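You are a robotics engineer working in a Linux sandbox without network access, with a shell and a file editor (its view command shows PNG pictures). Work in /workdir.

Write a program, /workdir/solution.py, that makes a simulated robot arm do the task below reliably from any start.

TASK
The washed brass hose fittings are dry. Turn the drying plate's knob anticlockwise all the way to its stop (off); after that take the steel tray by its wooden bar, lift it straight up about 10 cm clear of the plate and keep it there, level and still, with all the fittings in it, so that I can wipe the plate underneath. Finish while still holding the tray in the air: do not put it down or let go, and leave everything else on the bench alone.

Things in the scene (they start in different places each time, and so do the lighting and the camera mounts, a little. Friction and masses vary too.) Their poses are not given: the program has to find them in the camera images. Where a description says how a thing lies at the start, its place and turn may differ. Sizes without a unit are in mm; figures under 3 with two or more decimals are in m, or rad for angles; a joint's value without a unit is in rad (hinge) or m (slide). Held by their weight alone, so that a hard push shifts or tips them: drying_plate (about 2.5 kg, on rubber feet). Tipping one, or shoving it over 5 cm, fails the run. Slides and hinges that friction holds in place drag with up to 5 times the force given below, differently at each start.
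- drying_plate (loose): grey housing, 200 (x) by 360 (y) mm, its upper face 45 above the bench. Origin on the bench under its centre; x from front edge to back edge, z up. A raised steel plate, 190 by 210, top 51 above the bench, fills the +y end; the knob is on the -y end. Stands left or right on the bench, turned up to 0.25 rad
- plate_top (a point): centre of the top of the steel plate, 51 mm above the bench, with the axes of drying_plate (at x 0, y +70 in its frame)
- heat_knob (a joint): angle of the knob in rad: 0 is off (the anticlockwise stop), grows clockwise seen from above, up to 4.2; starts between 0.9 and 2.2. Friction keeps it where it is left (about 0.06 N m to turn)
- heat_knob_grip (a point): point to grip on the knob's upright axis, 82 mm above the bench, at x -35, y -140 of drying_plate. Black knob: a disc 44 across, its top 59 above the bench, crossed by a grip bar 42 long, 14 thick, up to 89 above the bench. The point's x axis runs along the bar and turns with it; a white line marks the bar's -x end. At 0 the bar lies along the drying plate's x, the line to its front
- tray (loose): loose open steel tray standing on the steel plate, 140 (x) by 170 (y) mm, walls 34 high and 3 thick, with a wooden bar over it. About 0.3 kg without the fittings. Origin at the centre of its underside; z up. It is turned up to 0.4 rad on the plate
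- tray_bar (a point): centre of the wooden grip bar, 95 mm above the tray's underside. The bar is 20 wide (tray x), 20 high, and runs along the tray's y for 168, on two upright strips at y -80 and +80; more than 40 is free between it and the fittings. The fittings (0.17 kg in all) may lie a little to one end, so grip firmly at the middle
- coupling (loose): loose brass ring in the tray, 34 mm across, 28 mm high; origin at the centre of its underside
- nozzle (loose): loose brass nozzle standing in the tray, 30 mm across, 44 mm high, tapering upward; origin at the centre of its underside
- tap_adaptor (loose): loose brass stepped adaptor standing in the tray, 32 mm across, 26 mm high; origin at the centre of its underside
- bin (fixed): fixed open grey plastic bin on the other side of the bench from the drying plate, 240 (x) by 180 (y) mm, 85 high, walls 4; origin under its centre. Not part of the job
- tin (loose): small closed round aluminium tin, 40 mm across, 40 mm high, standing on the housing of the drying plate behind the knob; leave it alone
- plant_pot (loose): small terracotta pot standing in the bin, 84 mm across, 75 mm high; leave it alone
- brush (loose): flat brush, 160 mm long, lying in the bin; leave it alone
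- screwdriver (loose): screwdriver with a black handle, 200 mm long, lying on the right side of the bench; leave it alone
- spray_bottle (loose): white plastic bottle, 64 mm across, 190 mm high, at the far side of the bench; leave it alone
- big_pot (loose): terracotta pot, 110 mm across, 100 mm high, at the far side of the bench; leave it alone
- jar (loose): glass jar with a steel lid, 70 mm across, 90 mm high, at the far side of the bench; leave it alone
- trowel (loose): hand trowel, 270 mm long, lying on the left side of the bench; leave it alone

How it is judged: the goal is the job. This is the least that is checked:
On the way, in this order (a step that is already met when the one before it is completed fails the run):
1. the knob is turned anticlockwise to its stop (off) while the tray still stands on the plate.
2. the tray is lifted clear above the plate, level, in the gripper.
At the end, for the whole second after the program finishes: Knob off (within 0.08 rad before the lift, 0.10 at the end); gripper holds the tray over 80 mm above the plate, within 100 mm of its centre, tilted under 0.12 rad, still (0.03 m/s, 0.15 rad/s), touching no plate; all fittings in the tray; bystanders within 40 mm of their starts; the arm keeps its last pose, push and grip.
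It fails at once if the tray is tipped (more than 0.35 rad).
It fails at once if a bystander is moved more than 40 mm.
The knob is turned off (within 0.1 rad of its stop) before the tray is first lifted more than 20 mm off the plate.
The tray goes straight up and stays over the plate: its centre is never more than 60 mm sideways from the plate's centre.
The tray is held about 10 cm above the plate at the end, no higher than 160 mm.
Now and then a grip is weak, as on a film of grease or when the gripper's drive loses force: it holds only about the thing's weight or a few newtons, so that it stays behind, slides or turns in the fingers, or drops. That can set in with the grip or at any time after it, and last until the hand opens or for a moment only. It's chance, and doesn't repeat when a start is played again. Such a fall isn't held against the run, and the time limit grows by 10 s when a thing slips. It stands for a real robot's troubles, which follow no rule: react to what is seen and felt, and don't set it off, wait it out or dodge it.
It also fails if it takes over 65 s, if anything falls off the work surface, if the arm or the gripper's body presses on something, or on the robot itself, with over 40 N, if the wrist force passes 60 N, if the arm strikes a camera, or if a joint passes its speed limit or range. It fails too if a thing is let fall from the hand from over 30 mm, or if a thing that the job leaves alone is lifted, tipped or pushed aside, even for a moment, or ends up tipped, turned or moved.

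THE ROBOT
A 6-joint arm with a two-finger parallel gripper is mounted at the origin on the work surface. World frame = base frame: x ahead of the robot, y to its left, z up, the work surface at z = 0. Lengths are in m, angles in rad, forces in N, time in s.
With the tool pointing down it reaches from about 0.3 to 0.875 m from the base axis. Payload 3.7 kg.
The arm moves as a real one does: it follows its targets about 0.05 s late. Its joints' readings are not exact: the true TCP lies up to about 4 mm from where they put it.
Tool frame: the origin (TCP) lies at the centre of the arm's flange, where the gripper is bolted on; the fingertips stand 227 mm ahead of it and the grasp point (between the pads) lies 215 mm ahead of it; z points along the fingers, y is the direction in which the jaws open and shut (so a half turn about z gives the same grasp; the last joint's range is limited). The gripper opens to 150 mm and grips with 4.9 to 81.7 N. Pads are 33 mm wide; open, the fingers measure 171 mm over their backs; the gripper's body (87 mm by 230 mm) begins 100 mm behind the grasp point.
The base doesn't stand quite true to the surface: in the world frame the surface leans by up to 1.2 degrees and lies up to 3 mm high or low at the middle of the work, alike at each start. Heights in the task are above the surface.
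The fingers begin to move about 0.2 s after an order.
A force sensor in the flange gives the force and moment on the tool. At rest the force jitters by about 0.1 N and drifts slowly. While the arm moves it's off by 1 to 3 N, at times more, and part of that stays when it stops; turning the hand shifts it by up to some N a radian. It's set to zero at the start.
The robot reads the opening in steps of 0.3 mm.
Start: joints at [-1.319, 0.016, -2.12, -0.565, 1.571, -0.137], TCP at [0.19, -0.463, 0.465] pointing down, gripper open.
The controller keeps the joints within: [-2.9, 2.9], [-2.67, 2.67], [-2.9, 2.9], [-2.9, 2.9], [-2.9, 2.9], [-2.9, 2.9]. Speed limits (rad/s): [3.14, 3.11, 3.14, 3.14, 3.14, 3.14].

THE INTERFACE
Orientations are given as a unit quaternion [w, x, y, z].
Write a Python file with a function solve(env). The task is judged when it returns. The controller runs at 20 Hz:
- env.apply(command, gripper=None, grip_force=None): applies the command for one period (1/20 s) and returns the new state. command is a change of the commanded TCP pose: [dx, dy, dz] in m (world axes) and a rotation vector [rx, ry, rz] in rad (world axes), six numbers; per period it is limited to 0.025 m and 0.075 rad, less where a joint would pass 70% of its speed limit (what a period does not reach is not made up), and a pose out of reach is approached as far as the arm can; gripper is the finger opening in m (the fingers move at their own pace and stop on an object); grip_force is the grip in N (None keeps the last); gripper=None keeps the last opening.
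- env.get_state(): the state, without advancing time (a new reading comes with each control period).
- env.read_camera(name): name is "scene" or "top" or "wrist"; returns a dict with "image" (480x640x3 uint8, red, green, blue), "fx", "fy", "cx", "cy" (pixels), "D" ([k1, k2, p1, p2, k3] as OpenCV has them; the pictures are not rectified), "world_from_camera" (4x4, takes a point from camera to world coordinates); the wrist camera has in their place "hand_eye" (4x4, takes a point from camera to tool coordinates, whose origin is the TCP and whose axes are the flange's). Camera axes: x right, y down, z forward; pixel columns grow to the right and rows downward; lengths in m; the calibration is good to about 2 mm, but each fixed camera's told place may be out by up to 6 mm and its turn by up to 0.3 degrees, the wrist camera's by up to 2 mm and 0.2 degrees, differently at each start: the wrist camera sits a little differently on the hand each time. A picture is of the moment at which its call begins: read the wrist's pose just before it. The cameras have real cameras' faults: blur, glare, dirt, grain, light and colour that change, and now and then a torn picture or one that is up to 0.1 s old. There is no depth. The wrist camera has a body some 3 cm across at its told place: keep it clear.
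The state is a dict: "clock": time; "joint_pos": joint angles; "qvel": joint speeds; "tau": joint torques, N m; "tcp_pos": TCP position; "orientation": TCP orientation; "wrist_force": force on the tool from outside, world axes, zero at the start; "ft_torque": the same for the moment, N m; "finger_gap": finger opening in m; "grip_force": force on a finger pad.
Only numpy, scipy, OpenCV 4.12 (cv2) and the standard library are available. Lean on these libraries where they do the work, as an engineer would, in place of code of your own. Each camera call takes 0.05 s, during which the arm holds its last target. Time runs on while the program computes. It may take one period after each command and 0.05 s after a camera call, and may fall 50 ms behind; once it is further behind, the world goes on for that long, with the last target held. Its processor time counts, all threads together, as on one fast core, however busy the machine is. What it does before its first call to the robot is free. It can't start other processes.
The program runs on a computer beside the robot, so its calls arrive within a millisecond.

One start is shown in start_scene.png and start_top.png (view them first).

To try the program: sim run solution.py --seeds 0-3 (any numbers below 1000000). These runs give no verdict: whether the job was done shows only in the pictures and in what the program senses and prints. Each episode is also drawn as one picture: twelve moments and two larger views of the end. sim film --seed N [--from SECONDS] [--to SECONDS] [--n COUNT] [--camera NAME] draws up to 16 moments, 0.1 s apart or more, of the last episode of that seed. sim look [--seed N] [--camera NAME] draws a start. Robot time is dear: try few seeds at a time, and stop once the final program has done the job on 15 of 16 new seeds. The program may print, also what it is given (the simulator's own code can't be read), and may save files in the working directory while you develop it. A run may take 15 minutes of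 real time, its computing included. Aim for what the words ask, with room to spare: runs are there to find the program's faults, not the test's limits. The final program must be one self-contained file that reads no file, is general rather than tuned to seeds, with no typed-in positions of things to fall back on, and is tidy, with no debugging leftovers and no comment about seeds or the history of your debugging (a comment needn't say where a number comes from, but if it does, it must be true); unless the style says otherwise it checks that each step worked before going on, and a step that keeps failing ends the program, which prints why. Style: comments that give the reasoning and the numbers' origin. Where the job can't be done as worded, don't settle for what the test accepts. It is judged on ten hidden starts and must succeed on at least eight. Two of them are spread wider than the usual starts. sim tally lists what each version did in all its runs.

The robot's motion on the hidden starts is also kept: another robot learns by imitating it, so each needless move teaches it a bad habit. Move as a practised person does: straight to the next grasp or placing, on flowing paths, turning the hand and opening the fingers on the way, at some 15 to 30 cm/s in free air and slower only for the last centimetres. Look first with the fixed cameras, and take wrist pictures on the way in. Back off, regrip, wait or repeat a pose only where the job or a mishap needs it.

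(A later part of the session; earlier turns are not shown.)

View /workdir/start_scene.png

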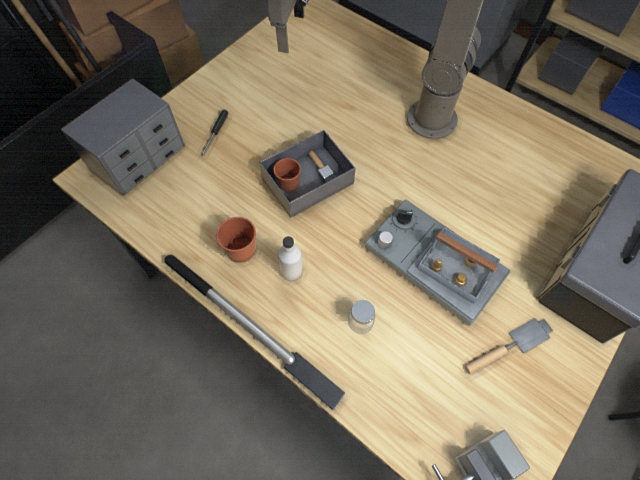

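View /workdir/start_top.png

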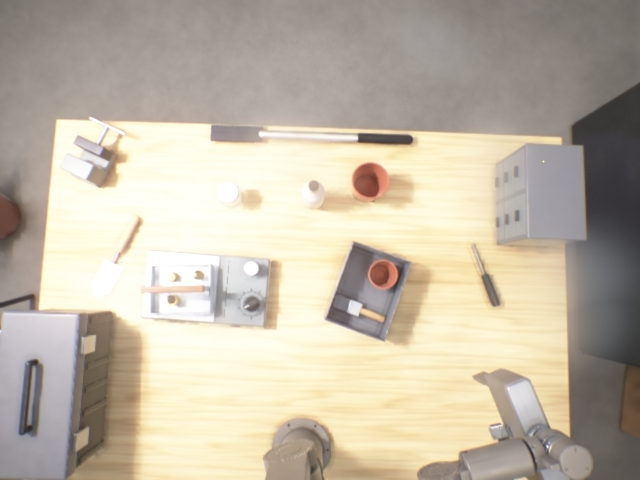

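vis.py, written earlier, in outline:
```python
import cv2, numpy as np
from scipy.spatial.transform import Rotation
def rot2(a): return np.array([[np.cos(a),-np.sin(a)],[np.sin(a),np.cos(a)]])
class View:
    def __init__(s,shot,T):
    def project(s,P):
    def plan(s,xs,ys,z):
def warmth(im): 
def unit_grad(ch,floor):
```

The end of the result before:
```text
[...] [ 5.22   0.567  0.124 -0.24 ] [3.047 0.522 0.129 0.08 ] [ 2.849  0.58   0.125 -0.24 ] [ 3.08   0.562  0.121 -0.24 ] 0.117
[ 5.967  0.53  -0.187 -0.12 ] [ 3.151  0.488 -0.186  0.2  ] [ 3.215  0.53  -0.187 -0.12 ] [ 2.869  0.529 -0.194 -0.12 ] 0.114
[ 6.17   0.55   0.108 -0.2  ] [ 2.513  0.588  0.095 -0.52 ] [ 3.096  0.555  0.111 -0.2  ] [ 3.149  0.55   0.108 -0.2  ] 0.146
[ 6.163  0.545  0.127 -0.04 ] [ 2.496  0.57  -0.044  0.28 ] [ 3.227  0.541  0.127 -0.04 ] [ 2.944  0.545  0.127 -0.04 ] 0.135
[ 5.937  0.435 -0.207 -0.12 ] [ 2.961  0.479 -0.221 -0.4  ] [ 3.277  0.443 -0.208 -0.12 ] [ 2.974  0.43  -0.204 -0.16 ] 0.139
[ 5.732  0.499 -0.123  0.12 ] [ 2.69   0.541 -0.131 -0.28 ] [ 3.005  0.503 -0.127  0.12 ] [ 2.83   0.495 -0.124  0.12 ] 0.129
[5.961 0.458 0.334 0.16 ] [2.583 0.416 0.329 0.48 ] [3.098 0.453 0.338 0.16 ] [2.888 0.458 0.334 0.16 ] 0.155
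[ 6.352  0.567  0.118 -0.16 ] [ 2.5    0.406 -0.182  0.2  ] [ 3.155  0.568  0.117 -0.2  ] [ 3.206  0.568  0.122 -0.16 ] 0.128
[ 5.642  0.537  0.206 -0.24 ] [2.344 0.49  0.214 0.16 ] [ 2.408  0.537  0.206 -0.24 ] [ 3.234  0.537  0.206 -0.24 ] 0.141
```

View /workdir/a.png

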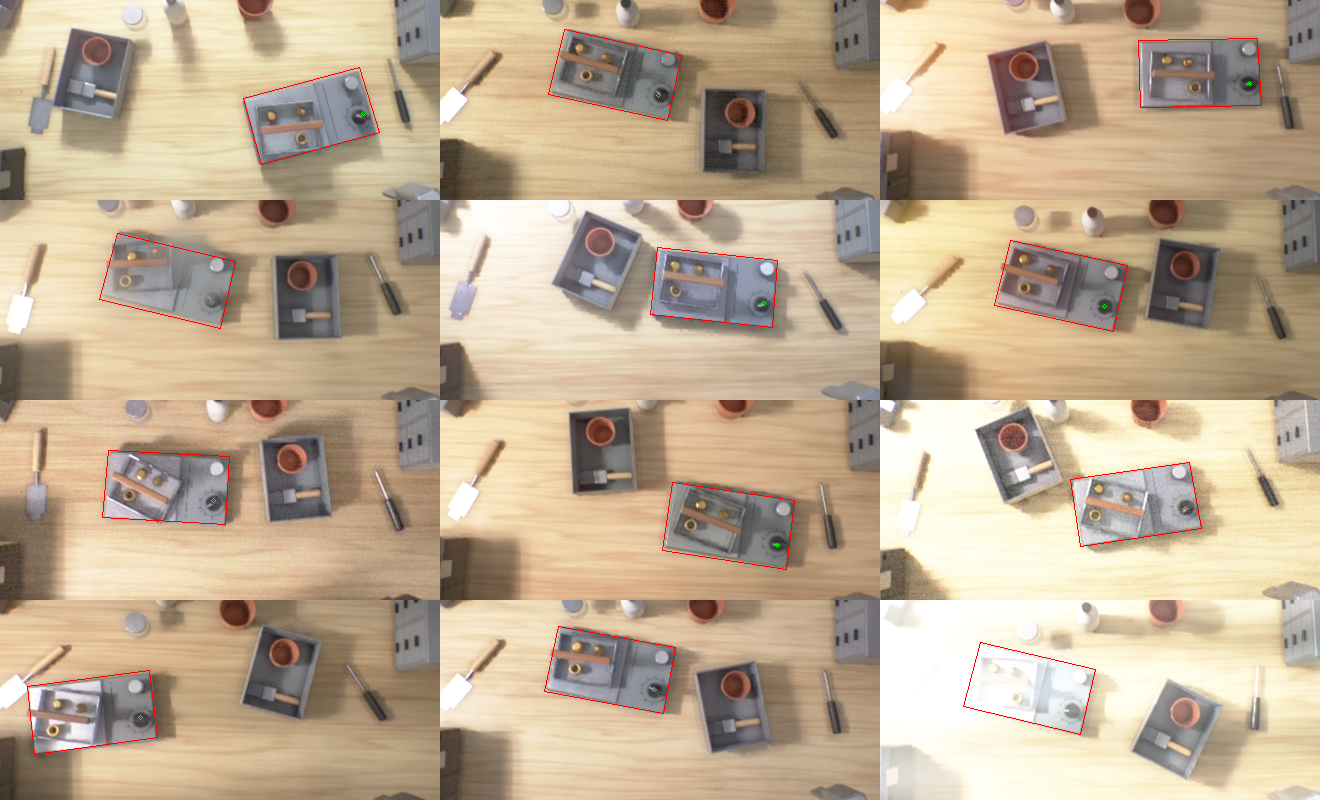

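```bash
cd /workdir; (cat vis.py; cat <<'E'
import pickle,time
def pose(s):
    T=np.eye(4); w,x,y,z=s['orientation']; T[:3,:3]=Rotation.from_quat([x,y,z,w]).as_matrix(); T[:3,3]=s['tcp_pos']; return T
def solve(env):
    d={c:env.read_camera(c) for c in ('top','scene')}
    _,x,y,a=find_plate([View(d[c],d[c]['world_from_camera']) for c in ('top','scene')])[0]
    T=pose(env.get_state()); cur=np.r_[T[:3,3],np.arctan2(T[1,0],T[0,0])]
    d['plate']=(x,y,a); d['w']=[]; d['log']=[]
    def go(g,gap=None):
        nonlocal cur
        g=np.array(g); n=int(max(np.linalg.norm((g-cur)[:3])/0.011,abs(g[3]-cur[3])/0.045,6)); s0=cur.copy()
        for i in range(1,n+1):
            u=i/n; p=s0+(g-s0)*u*u*(3-2*u); e=p-cur; cur=p
            d['log'].append((cur,env.apply([*e[:3],0,0,e[3]],gripper=gap)))
        for i in range(3): d['log'].append((cur,env.apply([0]*6)))
        s=env.get_state(); d['w'].append((s,env.read_camera('wrist')))
    k=rot2(a)@[-.035,-.14]+[x,y]; b=rot2(a)@[0,.07]+[x,y]
    go([*k,.43,a-1.55],0.06); go([*k,.38,a-1.55]); go([*k,.34,a-1.55],0.045); go([*k,.36,a]); go([*k,.44,a-.4],0.07)
    go([*b,.48,a-1.57]); go([*b,.42,a-1.57])
    pickle.dump(d,open('/workdir/data/fly_%d.pkl'%time.time_ns(),'wb'))
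E
) > probe1.py; sim run probe1.py --seeds 0-5
cat > m3.py <<'E'
import pickle,glob,cv2,numpy as np
R=[]
for f in sorted(glob.glob('data/fly_*.pkl')):
    d=pickle.load(open(f,'rb')); R.append([w['image'] for s,w in d['w']])
cv2.imwrite('a.png',np.vstack([np.hstack([R[0][i] for i in r]) for r in((0,1),(2,3),(5,6))])[...,::-1])
cv2.imwrite('b.png',np.vstack([np.hstack([cv2.resize(r[i],None,fx=.6,fy=.6,interpolation=cv2.INTER_AREA) for i in (0,2,5,6)]) for r in R[1:]])[...,::-1])
E
python3 m3.py
```

View /workdir/a.png

View /workdir/b.png

```text
seed 0: ran (9.6 s)
  peaks (forces smoothed over 0.04 s; joint_speed as a share of its limit): {'wrist_N': 3.61, 'joint_speed': 0.56}
seed 1: ran (8.3 s)
  peaks (forces smoothed over 0.04 s; joint_speed as a share of its limit): {'wrist_N': 3.59, 'joint_speed': 0.53}
seed 2: ran (9.6 s, 0.05 s of it while the program computed)
  peaks (forces smoothed over 0.04 s; joint_speed as a share of its limit): {'wrist_N': 3.61, 'joint_speed': 0.56}
seed 3: ran (8.7 s)
  peaks (forces smoothed over 0.04 s; joint_speed as a share of its limit): {'wrist_N': 3.62, 'joint_speed': 0.53}
seed 4: ran (9.5 s)
  peaks (forces smoothed over 0.04 s; joint_speed as a share of its limit): {'wrist_N': 3.6, 'joint_speed': 0.56}
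seed 5: ran (8.55 s)
  peaks (forces smoothed over 0.04 s; joint_speed as a share of its limit): {'wrist_N': 3.59, 'joint_speed': 0.56}
seed 0 drawn, picture: /workdir/pics/film_18_0.png
seed 1 drawn, picture: /workdir/pics/film_18_1.png
seed 2 drawn, picture: /workdir/pics/film_18_2.png
seed 3 drawn, picture: /workdir/pics/film_18_3.png
seed 4 drawn, picture: /workdir/pics/film_18_4.png
seed 5 drawn, picture: /workdir/pics/film_18_5.png
6 run
```

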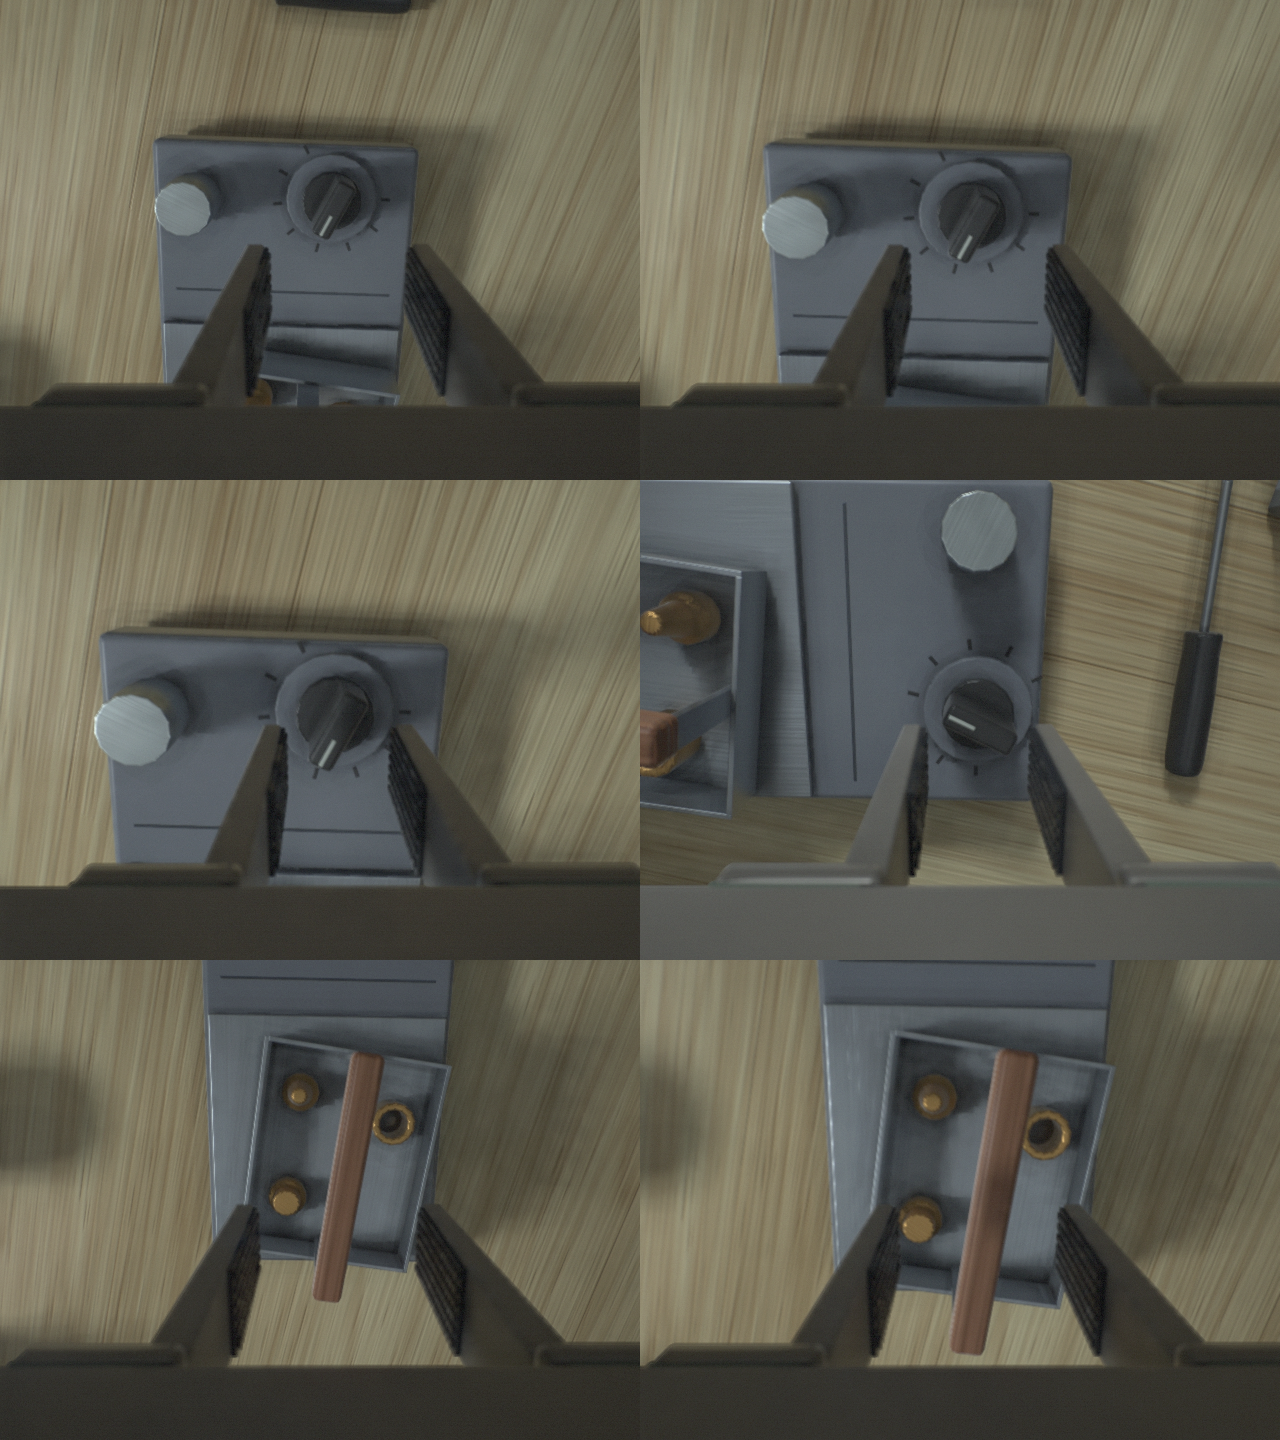

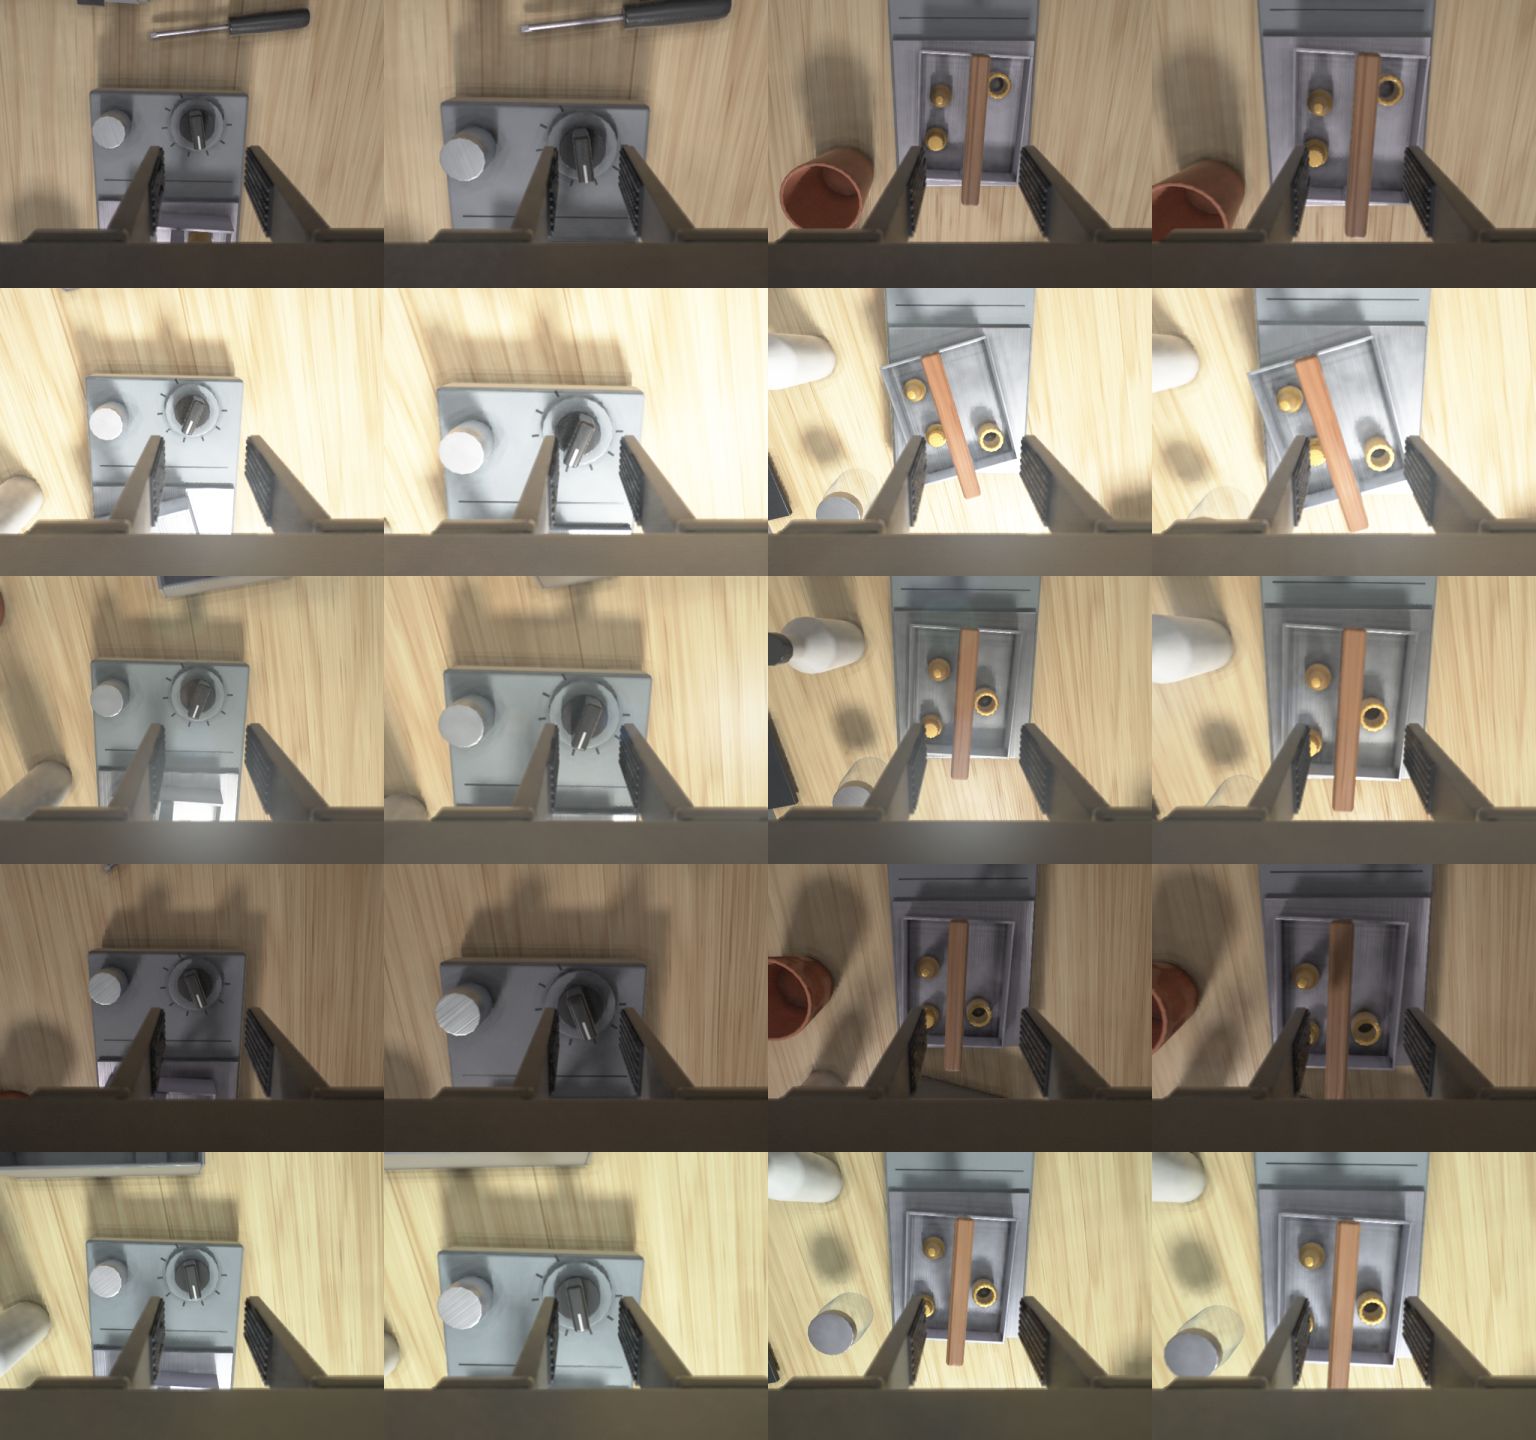

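```bash
cd /workdir; cat > m4.py <<'E'
from vis import *
import pickle,glob
np.set_printoptions(precision=4,suppress=True,linewidth=150)
def pose(s):
    T=np.eye(4); w,x,y,z=s['orientation']; T[:3,:3]=Rotation.from_quat([x,y,z,w]).as_matrix(); T[:3,3]=s['tcp_pos']; return T
R=[]
for f in sorted(glob.glob('data/fly_*.pkl'))[:4]:
    d=pickle.load(open(f,'rb')); x,y,a=d['plate']; k=rot2(a)@[-.035,-.14]+[x,y]; g=np.arange(-.06,.06,.0003)
    r=[]
    for i,z in((1,.045),(3,.045),(1,.089),(3,.089)):
        s,w=d['w'][i]; v=View(w,pose(s)@w['hand_eye']); im=v.plan(k[0]-g,k[1]-g,z); r.append(np.clip(im*120/im.mean(),0,255))
    R.append(np.hstack(r))
    print(d['plate'])
cv2.imwrite('a.png',np.vstack(R)[...,::-1])
for c,s in d['log'][::3]:
    T=pose(s);print(round(s['clock'],2),c,s['tcp_pos']-c[:3],round(np.arctan2(T[1,0],T[0,0])-c[3],4),s['wrist_force'].round(2),s['ft_torque'].round(3),round(s['finger_gap'],4))
E
python3 m4.py
```

View /workdir/a.png

```text
(np.float64(0.4526352596848788), np.float64(-0.2800392682505014), np.float64(0.24000000000000077))
(np.float64(0.5719648045224296), np.float64(-0.29816045863082796), np.float64(0.04000000000000059))
(np.float64(0.5669181542860142), np.float64(0.1244133706576338), np.float64(-0.23999999999999966))
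(np.float64(0.5822483054858767), np.float64(0.1057409497977817), np.float64(-0.19999999999999962))
0.2 [ 0.1899 -0.4619  0.4648 -1.1827] [-0.0004 -0.0005  0.0001] 0.0007 [-0.39 -0.36 -0.54] [0.004 0.019 0.008] 0.1501
0.35 [ 0.1957 -0.4542  0.4642 -1.1928] [-0.0029 -0.0039  0.0006] 0.0021 [-0.78 -1.49 -0.26] [-0.041  0.038  0.01 ] 0.1501
0.5 [ 0.2078 -0.4382  0.4629 -1.2135] [-0.0043 -0.0057  0.0007] 0.0055 [-0.73 -1.6   0.07] [-0.02   0.018  0.016] 0.1308
0.65 [ 0.2252 -0.4152  0.4611 -1.2433] [-0.0057 -0.0075  0.0009] 0.0082 [-1.35 -0.17  0.02] [-0.019  0.015  0.004] 0.1046
0.8 [ 0.247  -0.3863  0.4588 -1.2807] [-0.0069 -0.009   0.0011] 0.0102 [-0.75 -0.81  0.88] [-0.017  0.002  0.007] 0.0781
0.95 [ 0.2722 -0.3529  0.4561 -1.3242] [-0.0079 -0.0101  0.0013] 0.0119 [-0.65 -0.49  0.77] [-0.016  0.034  0.005] 0.061
1.1 [ 0.3001 -0.316   0.4532 -1.372 ] [-0.0086 -0.0109  0.0014] 0.0131 [-0.51 -1.43  0.04] [0.003 0.002 0.014] 0.0601
1.25 [ 0.3296 -0.2769  0.4501 -1.4227] [-0.0091 -0.0113  0.0016] 0.014 [-0.33 -1.38 -0.65] [0.007 0.002 0.015] 0.0601
1.4 [ 0.3599 -0.2368  0.4469 -1.4747] [-0.0094 -0.0112  0.0023] 0.0146 [ 0.23 -1.98 -1.32] [ 0.008 -0.003  0.01 ] 0.0601
1.55 [ 0.39   -0.1969  0.4437 -1.5265] [-0.0097 -0.0107  0.002 ] 0.0149 [-0.3  -0.79 -1.05] [ 0.035 -0.001  0.021] 0.0601
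1.7 [ 0.4191 -0.1584  0.4407 -1.5764] [-0.0094 -0.0101  0.0018] 0.0147 [-0.73 -1.47 -0.8 ] [ 0.024 -0.026  0.015] 0.0601
1.85 [ 0.4461 -0.1225  0.4378 -1.6229] [-0.0087 -0.0092  0.0017] 0.014 [-0.49 -0.86 -0.73] [ 0.027 -0.012  0.027] 0.0601
2.0 [ 0.4704 -0.0904  0.4352 -1.6645] [-0.0077 -0.008   0.0015] 0.0127 [-1.68  0.04 -0.35] [ 0.029 -0.024  0.021] 0.0601
2.15 [ 0.4908 -0.0634  0.4331 -1.6996] [-0.0065 -0.0065  0.0013] 0.0109 [-0.95 -1.29 -0.13] [ 0.05  -0.022  0.02 ] 0.0601
2.3 [ 0.5065 -0.0426  0.4314 -1.7265] [-0.0049 -0.0045  0.0012] 0.0085 [-0.29 -1.12  0.24] [ 0.054 -0.032  0.03 ] 0.0601
2.45 [ 0.5166 -0.0292  0.4304 -1.7439] [-0.0031 -0.0022  0.0009] 0.0058 [-0.87 -0.72 -0.71] [ 0.053 -0.028  0.018] 0.0601
2.6 [ 0.5201 -0.0245  0.43   -1.75  ] [-0.0007  0.      0.0007] 0.0021 [-0.52 -1.03  0.28] [ 0.063 -0.036  0.021] 0.0601
2.75 [ 0.5201 -0.0245  0.43   -1.75  ] [-0.0002  0.0003  0.0006] 0.0009 [-0.5  -1.5   0.31] [0.028 0.008 0.037] 0.0601
2.95 [ 0.5201 -0.0245  0.405  -1.75  ] [ 0.0007 -0.0001  0.0173] 0.0004 [-0.4  -1.47  3.03] [ 0.004 -0.048  0.014] 0.0601
3.1 [ 0.5201 -0.0245  0.38   -1.75  ] [-0.0004 -0.      0.0035] 0.0002 [-0.34 -0.69 -2.9 ] [0.018 0.019 0.011] 0.0601
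3.25 [ 0.5201 -0.0245  0.38   -1.75  ] [-0.     -0.0002 -0.0018] 0.0001 [-0.61 -1.49  0.04] [ 0.005 -0.013  0.019] 0.0601
3.45 [ 0.5201 -0.0245  0.36   -1.75  ] [ 0.0009 -0.0003  0.0161] 0.0001 [-0.67 -0.28  2.69] [ 0.015 -0.032  0.009] 0.0601
3.6 [ 0.5201 -0.0245  0.34   -1.75  ] [ 0.0001 -0.0002  0.0051] 0.0001 [-0.71 -1.34 -1.35] [0.024 0.024 0.024] 0.0497
3.75 [ 0.5201 -0.0245  0.34   -1.75  ] [ 0.0001 -0.0002  0.    ] 0.0001 [-1.52 -0.88  0.6 ] [ 0.004 -0.002  0.016] 0.0451
3.95 [ 0.5201 -0.0245  0.3404 -1.7159] [ 0.0003 -0.0002  0.0019] -0.0153 [-0.68 -0.81  0.31] [0.016 0.006 0.022] 0.0451
4.1 [ 0.5201 -0.0245  0.3416 -1.6222] [ 0.0002 -0.0002  0.0014] -0.0315 [-0.03 -1.47 -0.39] [0.023 0.005 0.011] 0.0451
4.25 [ 0.5201 -0.0245  0.3435 -1.4817] [ 0.0002 -0.0002  0.0013] -0.0439 [ 0.39 -0.62 -0.39] [0.017 0.013 0.011] 0.0451
4.4 [ 0.5201 -0.0245  0.3457 -1.3071] [ 0.0002 -0.0002  0.0012] -0.0527 [ 0.27 -0.23 -0.31] [0.007 0.004 0.002] 0.0451
4.55 [ 0.5201 -0.0245  0.3482 -1.1111] [ 0.0002 -0.0002  0.0012] -0.0578 [ 0.15 -0.05 -0.27] [0.013 0.007 0.009] 0.0451
4.7 [ 0.5201 -0.0245  0.3509 -0.9067] [ 0.0002 -0.0002  0.0012] -0.0592 [ 0.81 -0.74  0.04] [ 0.018 -0.001  0.015] 0.0451
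4.85 [ 0.5201 -0.0245  0.3535 -0.7065] [ 0.0002 -0.0002  0.0012] -0.0569 [ 0.6   0.79 -0.84] [ 0.017  0.001 -0.002] 0.0451
5.0 [ 0.5201 -0.0245  0.3558 -0.5234] [ 0.0002 -0.0002  0.0013] -0.0509 [-0.22  1.17 -2.41] [ 0.019 -0.017 -0.008] 0.0451
5.15 [ 0.5201 -0.0245  0.3578 -0.37  ] [ 0.0002 -0.0002  0.0015] -0.0412 [-0.14  0.41 -0.48] [ 0.009 -0.009 -0.002] 0.0451
5.3 [ 0.5201 -0.0245  0.3592 -0.2593] [ 0.0002 -0.0002  0.0017] -0.0279 [-0.27  1.92 -0.85] [ 0.007 -0.01  -0.008] 0.0451
5.45 [ 0.5201 -0.0245  0.3599 -0.2039] [ 0.0002 -0.0002  0.0019] -0.0108 [-0.2   1.51 -0.63] [ 0.012 -0.005 -0.004] 0.0451
5.6 [ 0.5201 -0.0245  0.36   -0.2   ] [ 0.0001 -0.0002  0.0018] -0.0004 [-0.3   1.69 -0.36] [ 0.022 -0.018 -0.004] 0.0451
5.8 [ 0.5201 -0.0245  0.3725 -0.2625] [-0.0002 -0.0002 -0.0097] 0.0369 [ 0.18  1.32 -2.9 ] [ 0.007 -0.013  0.015] 0.0451
5.95 [ 0.5201 -0.0245  0.4147 -0.4734] [-0.0001 -0.0003 -0.0168] 0.0634 [-0.11  0.86 -2.14] [ 0.017 -0.038  0.   ] 0.0488
6.1 [ 0.5201 -0.0245  0.44   -0.6   ] [ 0.0002 -0.0004  0.0016] 0.0179 [-0.18  0.9   2.04] [ 0.02  -0.028 -0.015] 0.068
6.25 [ 0.5201 -0.0245  0.44   -0.6   ] [-0.0001 -0.0003  0.0032] 0.0005 [ 0.79  0.   -0.12] [0.005 0.006 0.014] 0.0698
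6.45 [ 0.5229 -0.0172  0.4415 -0.6431] [-0.0019 -0.0048 -0.0022] 0.0164 [-0.48 -0.31  0.07] [-0.059  0.011 -0.009] 0.0701
6.6 [ 0.5304  0.0024  0.4454 -0.7582] [-0.0031 -0.0084 -0.0026] 0.0348 [-0.87 -1.46 -0.6 ] [-0.034  0.002  0.006] 0.0701
6.75 [ 0.5412  0.0305  0.4511 -0.9235] [-0.0038 -0.0104 -0.0029] 0.048 [ 1.35  0.09 -0.2 ] [-0.016  0.005  0.009] 0.0701
6.9 [ 0.5538  0.0635  0.4577 -1.1176] [-0.0041 -0.0112 -0.0031] 0.0552 [-0.8  -0.95 -0.1 ] [ 0.007 -0.017  0.004] 0.0701
7.05 [ 0.5668  0.0977  0.4646 -1.3189] [-0.004 -0.011 -0.003] 0.0561 [-0.13 -0.23 -0.25] [ 0.025 -0.016  0.014] 0.0701
7.2 [ 0.579   0.1295  0.471  -1.5059] [-0.0034 -0.0097 -0.0028] 0.0507 [-0.7  -0.9  -0.45] [ 0.032 -0.034  0.003] 0.0701
7.35 [ 0.5888  0.1551  0.4761 -1.6568] [-0.0024 -0.0073 -0.0025] 0.039 [-1.37  0.01 -0.2 ] [ 0.06  -0.028  0.003] 0.0701
7.5 [ 0.5949  0.171   0.4793 -1.7503] [-0.001  -0.0039 -0.0019] 0.021 [-0.3  -0.77 -0.31] [ 0.081 -0.039  0.014] 0.0701
7.65 [ 0.5962  0.1743  0.48   -1.77  ] [ 0.0004 -0.0001 -0.0012] 0.0011 [-0.92 -1.25 -0.37] [ 0.067 -0.037  0.019] 0.0701
7.85 [ 0.5962  0.1743  0.4756 -1.77  ] [ 0.0003 -0.0001  0.0033] 0.0002 [-1.56 -1.63 -0.44] [0.006 0.028 0.024] 0.0701
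8.0 [ 0.5962  0.1743  0.4356 -1.77  ] [-0.     -0.0002  0.0196] 0.0003 [-0.29 -1.05  2.53] [ 0.021 -0.028  0.021] 0.0701
8.15 [ 0.5962  0.1743  0.42   -1.77  ] [-0.0011 -0.0004 -0.0049] 0.0002 [-1.14 -2.07 -3.67] [0.008 0.056 0.025] 0.0701
[ WARN:0@0.918] global loadsave.cpp:1063 imwrite_ Unsupported depth image for selected encoder is fallbacked to CV_8U.
```

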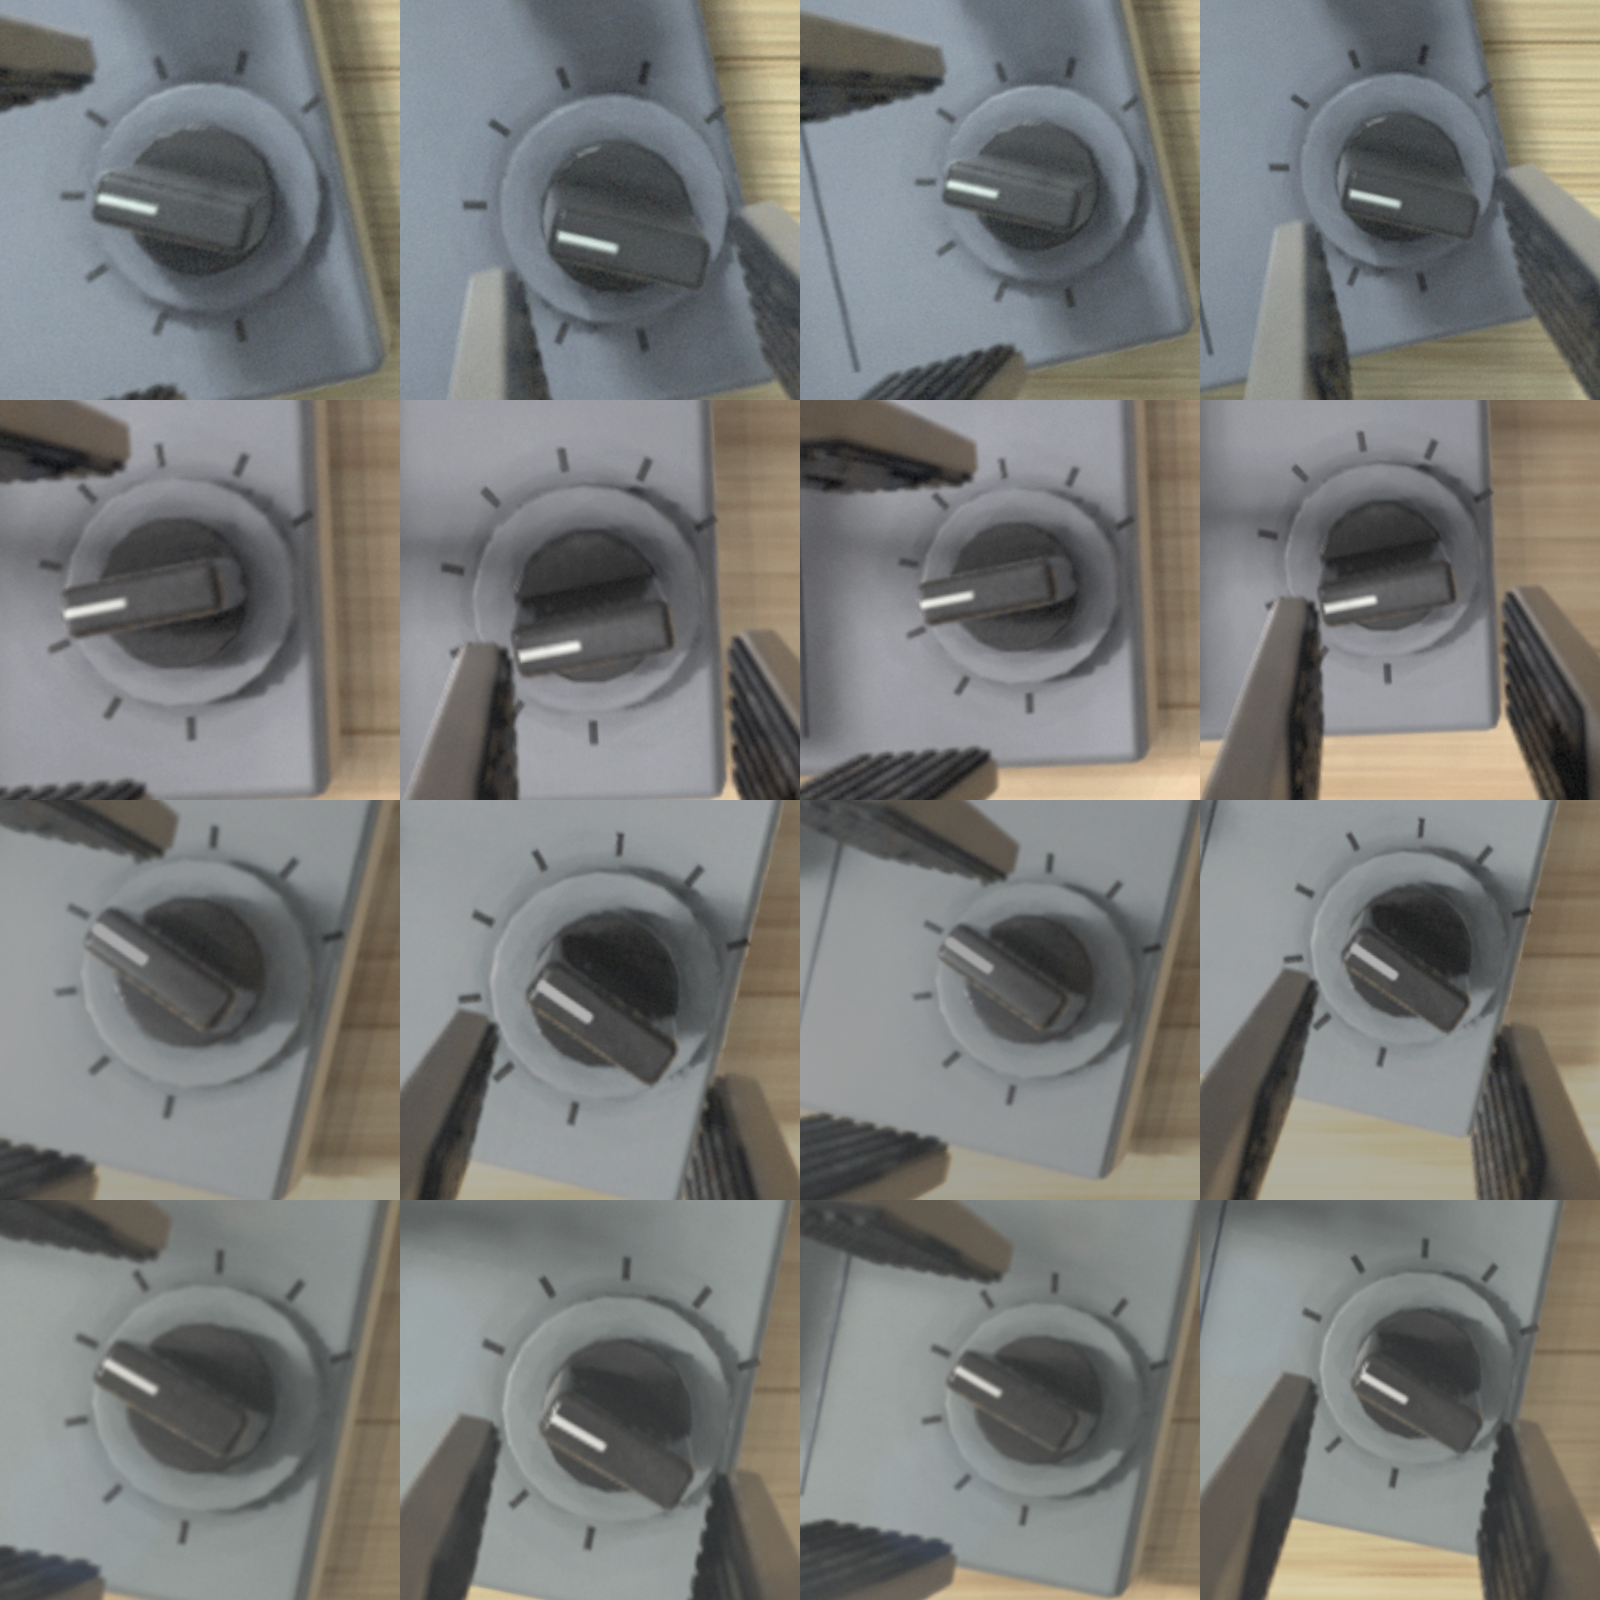

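```bash
cd /workdir; cat > vis2.py <<'E'
from vis import *
from scipy.optimize import least_squares
def pose(s):
    T=np.eye(4); w,x,y,z=s['orientation']; T[:3,:3]=Rotation.from_quat([x,y,z,w]).as_matrix(); T[:3,3]=s['tcp_pos']; return T
def heading(a): return np.stack([np.cos(a),np.sin(a)],-1)
def place(pose,pts):
    pts=np.asarray(pts,float); return np.concatenate([pts[...,:2]@rot2(pose[3]).T,pts[...,2:]],-1)+pose[:3]
def patch(view,pose,half,cell):
    xs,ys=[np.arange(-round(h/cell),round(h/cell)+1)*cell for h in half]
    P=place(pose,np.stack(np.broadcast_arrays(xs[:,None],ys[None],0.),-1))
    return cv2.remap(view.image,view.project(P).astype('f4'),None,cv2.INTER_LINEAR,borderMode=cv2.BORDER_REPLICATE).astype('f4')
def stripe(half,cell,L,W,soft):
    xs,ys=[np.arange(-round(h/cell),round(h/cell)+1)*cell for h in half]
    f=lambda u,w:np.tanh((u+w/2)/soft)-np.tanh((u-w/2)/soft)
    return np.outer(f(xs,L),f(ys,W)).astype('f4')/4
def peak(m):
    i=np.array(np.unravel_index(m.argmax(),m.shape)); o=np.zeros(m.ndim)
    for k,e in enumerate(np.eye(m.ndim,dtype=int)):
        if 0<i[k]<m.shape[k]-1:
            a,b,c=m[tuple(i-e)],m[tuple(i)],m[tuple(i+e)]; o[k]=(a-c)/(2*(a-2*b+c)-1e-9)
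    return m.max(), i+o-(np.array(m.shape)-1)/2
TA=np.pi-0.6*np.arange(8); TR=0.042
def fit_dial(view,guess,R=TR):
    cell=0.0006; half=np.array([0.0066,0.0042]); reach=0.0246
    tpl=-stripe(half,cell,0.007,0.0024,0.0007)
    ticks=np.c_[R*heading(TA),np.zeros(8)]
    maps=[];votes=0
    for a,p in zip(TA,place(guess,ticks)):
        im=patch(view,np.r_[p,guess[3]+a],half+reach,cell).mean(-1)
        m=cv2.matchTemplate(im,tpl,cv2.TM_CCOEFF_NORMED); n=len(m); 
        m=cv2.warpAffine(m,cv2.getRotationMatrix2D(((n-1)/2,)*2,np.degrees(a),1),(n,n)); maps.append(m)
        votes=votes+cv2.dilate(np.maximum(m,0)**3,np.ones((9,9)))
    votes=cv2.blur(votes,(5,5))
    i,j=np.clip(np.unravel_index(votes.argmax(),votes.shape),7,n-8)
    sc,off=zip(*[peak(m[i-7:i+8,j-7:j+8]) for m in maps]); sc=np.array(sc)
    off=(np.array(off)+[i,j]-(n-1)/2)*cell
    seen=view.project(place(guess,ticks+np.c_[off,np.zeros(8)])); ok=sc>0.6
    if ok.sum()<4: return None
    f=lambda p:(view.project(place(p,ticks))-seen)
    r=least_squares(lambda p:f(p)[ok].ravel(),guess,loss='cauchy',f_scale=0.5,x_scale=[1,1,3,20],max_nfev=15)
    return r.x,sc,np.hypot(*f(r.x).T),seen
def knob_line(view,dial):
    cell=0.0006; half=np.array([0.009,0.0054]); tpl=stripe(half,cell,0.016,0.003,0.0008)
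    angs=np.arange(-0.4,4.3,0.05); S=[]
    top=patch(view,dial+[0,0,0.044,0],(0.03,0.03),cell).mean(-1); c=(len(top)-1)/2
    for a in angs:
        r=cv2.warpAffine(top,cv2.getRotationMatrix2D((c,c),np.degrees(a),1),top.shape)
        c0=int(c); w=r[c0-20-15-4:c0-20+16+4,c0-9-4:c0+10+4]
        S.append(cv2.matchTemplate(w,tpl,cv2.TM_CCOEFF_NORMED).max())
    s,o=peak(np.array(S)); return angs.mean()+o[0]*0.05,s
def knob_rough(view,dial):
    cell=0.0015; top=dial+[0,0,0.044,0]
    im=patch(view,top,(0.06,0.06),cell).mean(-1)
    def flat(P):
        P=place(dial,P); Q=view.eye+(P-view.eye)*((top[2]-view.eye[2])/(P[:,2:]-view.eye[2]))
        q=((Q-top[:3])[:,:2]@rot2(dial[3]))/cell+27
        return cv2.convexHull(np.int32(q[:,::-1]*16))
    ring=0.022*heading(np.arange(16)*np.pi/8); disc=flat(np.r_[np.c_[ring,[0.004]*16],np.c_[ring,[0.014]*16]])
    box=lambda xs,ys,zs:np.array([(x,y,z) for x in xs for y in ys for z in zs])
    angs=np.arange(0,3.1,0.1);S=[]
    for a in angs:
        t=np.ones((55,55),'u1')*100; turn=np.array([0,0,0,-a])
        for poly,v in((disc,0),(flat(place(turn,box((-.021,.021),(-.007,.007),(.014,.044)))),10),(flat(place(turn,box((-.02,-.004),(-.001,.001),(.044,)))),150)):
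            cv2.fillConvexPoly(t,poly,v,cv2.LINE_8,4)
        S.append(cv2.matchTemplate(im,cv2.GaussianBlur(t.astype('f4'),(0,0),1.6),cv2.TM_CCOEFF_NORMED).max())
    return np.array(S),angs
E
cat > m5.py <<'E'
from vis2 import *
import pickle,glob,time
np.set_printoptions(precision=4,suppress=True,linewidth=170)
for f in sorted(glob.glob('data/fly_*.pkl')):
    d=pickle.load(open(f,'rb')); x,y,a=d['plate']; g=place(np.array([x,y,0,a]),[-.035,-.14,.045]); g=np.r_[g,a]
    o=[knob_rough(View(d[c],d[c]['world_from_camera']),g) for c in('top','scene')]
    print(g,[(round(A[S.argmax()],1),S.max().round(2)) for S,A in o],o[0][1][(o[0][0]+o[1][0]).argmax()])
    for s,w in d['w'][:5]:
        v=View(w,pose(s)@w['hand_eye']); t=time.time(); r=fit_dial(v,g)
        if r is None: print('none'); continue
        t1=time.time(); k=knob_line(v,r[0])
        print('  ',s['tcp_pos'][2].round(2),r[0],np.array(k),r[1].round(2),r[2].round(1),round(t1-t,3),round(time.time()-t1,3))
E
python3 m5.py
```

```text
[ 0.4519 -0.4243  0.045   0.24  ] [(np.float64(2.2), np.float32(0.76)), (np.float64(0.6), np.float32(0.87))] 0.4
   0.43 [ 0.4525 -0.4252  0.034   0.227 ] [2.0183 0.9519] [0.81 0.61 0.83 0.87 0.89 0.73 0.86 0.68] [0.3 2.8 0.4 0.2 0.1 0.3 0.2 1. ] 0.043 0.06
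   0.38 [ 0.4526 -0.4253  0.0369  0.2264] [2.0141 0.9383] [0.81 0.59 0.87 0.84 0.9  0.72 0.88 0.69] [0.2 3.4 0.9 1.1 0.3 0.1 0.2 2. ] 0.027 0.031
   0.34 [ 0.4526 -0.4253  0.0384  0.225 ] [2.0111 0.9163] [0.81 0.28 0.88 0.63 0.3  0.79 0.86 0.69] [ 0.1 12.3  1.2  1.7  2.8  0.   0.3  1.8] 0.018 0.032
   0.36 [ 0.4482 -0.4288  0.0374  0.2236] [2.0171 0.9654] [0.92 0.69 0.46 0.83 0.83 0.75 0.86 0.74] [0.  3.  8.8 0.6 0.1 0.4 0.2 1.8] 0.023 0.027
   0.44 [ 0.4481 -0.4273  0.0317  0.228 ] [2.0278 0.9807] [0.78 0.66 0.87 0.82 0.8  0.78 0.84 0.56] [0.2 1.3 0.2 0.5 0.3 0.3 0.1 1.6] 0.017 0.027
[ 0.5426 -0.4394  0.045   0.04  ] [(np.float64(1.4), np.float32(0.91)), (np.float64(1.3), np.float32(0.89))] 1.3
   0.43 [ 0.5454 -0.4338  0.0388  0.0422] [1.4137 0.9202] [0.87 0.92 0.89 0.83 0.85 0.81 0.71 0.62] [0.2 0.4 0.3 0.1 0.6 0.2 0.8 0.8] 0.015 0.027
   0.38 [ 0.5453 -0.4336  0.0391  0.0437] [1.4085 0.9117] [0.86 0.91 0.65 0.8  0.65 0.8  0.71 0.61] [0.4 0.3 1.3 0.  2.7 0.6 0.4 1. ] 0.018 0.033
none
   0.36 [ 0.5428 -0.436   0.0398  0.0392] [1.4192 0.9713] [0.95 0.45 0.27 0.83 0.75 0.81 0.67 0.53] [0.3 8.6 0.5 0.1 0.7 0.3 1.6 6.1] 0.019 0.029
   0.44 [ 0.5429 -0.435   0.0364  0.0413] [1.4203 0.9752] [0.86 0.89 0.91 0.85 0.73 0.79 0.68 0.62] [0.2 0.3 0.  0.2 0.4 0.3 0.8 0.8] 0.021 0.033
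[ 0.4996 -0.0033  0.045  -0.24  ] [(np.float64(1.9), np.float32(0.59)), (np.float64(1.9), np.float32(0.86))] 1.9000000000000001
   0.43 [ 0.5083 -0.0013  0.0346 -0.2391] [1.9401 0.9289] [0.91 0.93 0.91 0.93 0.84 0.85 0.52 0.7 ] [0.1 0.2 0.5 0.3 0.2 0.6 5.2 0.4] 0.018 0.025
   0.38 [ 0.5082 -0.0012  0.0363 -0.2376] [1.9523 0.8735] [0.93 0.92 0.94 0.85 0.42 0.86 0.48 0.68] [0.1 0.3 0.8 1.2 5.2 0.2 2.2 0.4] 0.019 0.029
   0.34 [ 0.5081 -0.0014  0.0381 -0.2371] [1.9318 0.8366] [0.92 0.94 0.94 0.51 0.24 0.9  0.53 0.69] [ 0.1  0.3  1.   1.6 10.5  0.3  2.4  0.9] 0.024 0.034
   0.36 [ 0.5039 -0.0045  0.0379 -0.2431] [1.9423 0.9495] [0.95 0.47 0.79 0.92 0.88 0.78 0.44 0.71] [0.5 2.3 0.2 0.2 0.1 0.4 5.2 0.5] 0.02 0.031
   0.44 [ 0.5041 -0.0029  0.0335 -0.2405] [1.9492 0.9667] [0.89 0.93 0.89 0.92 0.86 0.79 0.51 0.72] [0.4 0.1 0.2 0.2 0.1 0.7 1.8 0.5] 0.023 0.034
[ 0.5201 -0.0245  0.045  -0.2   ] [(np.float64(1.8), np.float32(0.81)), (np.float64(1.8), np.float32(0.86))] 1.8
   0.43 [ 0.521  -0.0259  0.0345 -0.2006] [1.8992 0.9343] [0.9  0.89 0.89 0.88 0.92 0.94 0.75 0.57] [0.5 0.6 0.2 0.  0.4 0.2 0.5 1. ] 0.021 0.032
   0.38 [ 0.5209 -0.0257  0.0363 -0.2029] [1.8988 0.9333] [0.91 0.92 0.9  0.9  0.72 0.93 0.69 0.52] [0.2 0.1 0.3 0.4 1.9 0.1 1.  0.9] 0.019 0.026
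   0.34 [ 0.5211 -0.0262  0.039  -0.2009] [1.8989 0.9209] [0.91 0.25 0.91 0.66 0.36 0.93 0.73 0.52] [0.3 3.8 0.7 1.3 8.2 0.6 0.6 1.1] 0.018 0.03
   0.36 [ 0.5171 -0.0297  0.0377 -0.2028] [1.9109 0.917 ] [0.95 0.92 0.37 0.85 0.91 0.89 0.7  0.54] [0.3 0.4 8.7 0.2 0.5 0.2 1.  1.5] 0.024 0.026
   0.44 [ 0.5171 -0.0284  0.0342 -0.204 ] [1.9158 0.9487] [0.9  0.91 0.91 0.86 0.91 0.88 0.7  0.49] [0.2 0.1 0.  0.3 0.5 0.1 0.3 1.1] 0.018 0.026
[ 0.4782 -0.3213  0.045  -0.12  ] [(np.float64(1.4), np.float32(0.82)), (np.float64(1.2), np.float32(0.88))] 1.3
   0.43 [ 0.4831 -0.3207  0.0329 -0.1017] [1.211  0.9396] [0.61 0.76 0.83 0.89 0.83 0.88 0.83 0.57] [2.8 0.9 0.9 0.2 0.2 0.1 0.5 2. ] 0.025 0.03
   0.38 [ 0.4836 -0.3194  0.0307 -0.0995] [1.2196 0.9377] [0.67 0.74 0.63 0.89 0.4  0.88 0.83 0.59] [0.4 0.2 3.8 0.5 9.  0.3 1.4 3.5] 0.017 0.025
   0.34 [ 0.4836 -0.3203  0.0346 -0.1084] [1.2084 0.9068] [0.58 0.71 0.37 0.89 0.35 0.8  0.82 0.6 ] [2.1 0.5 4.3 1.5 9.2 0.9 0.2 2.4] 0.018 0.028
   0.36 [ 0.4819 -0.3224  0.0348 -0.1087] [1.2164 0.977 ] [0.81 0.54 0.55 0.89 0.88 0.88 0.84 0.58] [0.3 1.8 5.2 0.5 0.7 0.1 1.  3.3] 0.025 0.028
   0.44 [ 0.482  -0.3221  0.0334 -0.1073] [1.2141 0.9778] [0.77 0.78 0.86 0.88 0.83 0.88 0.82 0.44] [1.6 1.1 0.2 0.3 0.7 0.3 0.4 1.7] 0.017 0.026
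[ 0.488  -0.0221  0.045  -0.2   ] [(np.float64(1.4), np.float32(0.8)), (np.float64(1.3), np.float32(0.85))] 1.3
   0.43 [ 0.4967 -0.0199  0.0369 -0.203 ] [1.3583 0.9016] [0.89 0.93 0.9  0.91 0.9  0.92 0.66 0.46] [0.4 0.3 0.3 0.6 0.1 0.3 0.1 1.4] 0.017 0.03
   0.38 [ 0.4967 -0.0194  0.0365 -0.2034] [1.3545 0.9219] [0.9  0.93 0.73 0.92 0.41 0.92 0.65 0.48] [0.4 0.2 0.9 0.7 8.7 0.  2.1 1.5] 0.022 0.025
   0.34 [ 0.4922 -0.0203  0.0425 -0.1972] [1.4564 0.8384] [0.45 0.94 0.5  0.92 0.26 0.94 0.63 0.48] [10.   8.3 14.2  7.1 17.5  6.4  6.6  6.3] 0.019 0.025
   0.36 [ 0.4946 -0.021   0.0368 -0.2062] [1.3628 0.9472] [0.96 0.32 0.82 0.9  0.93 0.89 0.62 0.44] [0.4 8.6 0.2 0.5 0.4 0.1 1.5 6.7] 0.019 0.029
   0.44 [ 0.4945 -0.0201  0.0325 -0.2053] [1.3612 0.9507] [0.9  0.9  0.92 0.9  0.87 0.88 0.62 0.44] [0.2 0.2 0.1 0.2 0.5 0.1 0.8 5.1] 0.018 0.027
```

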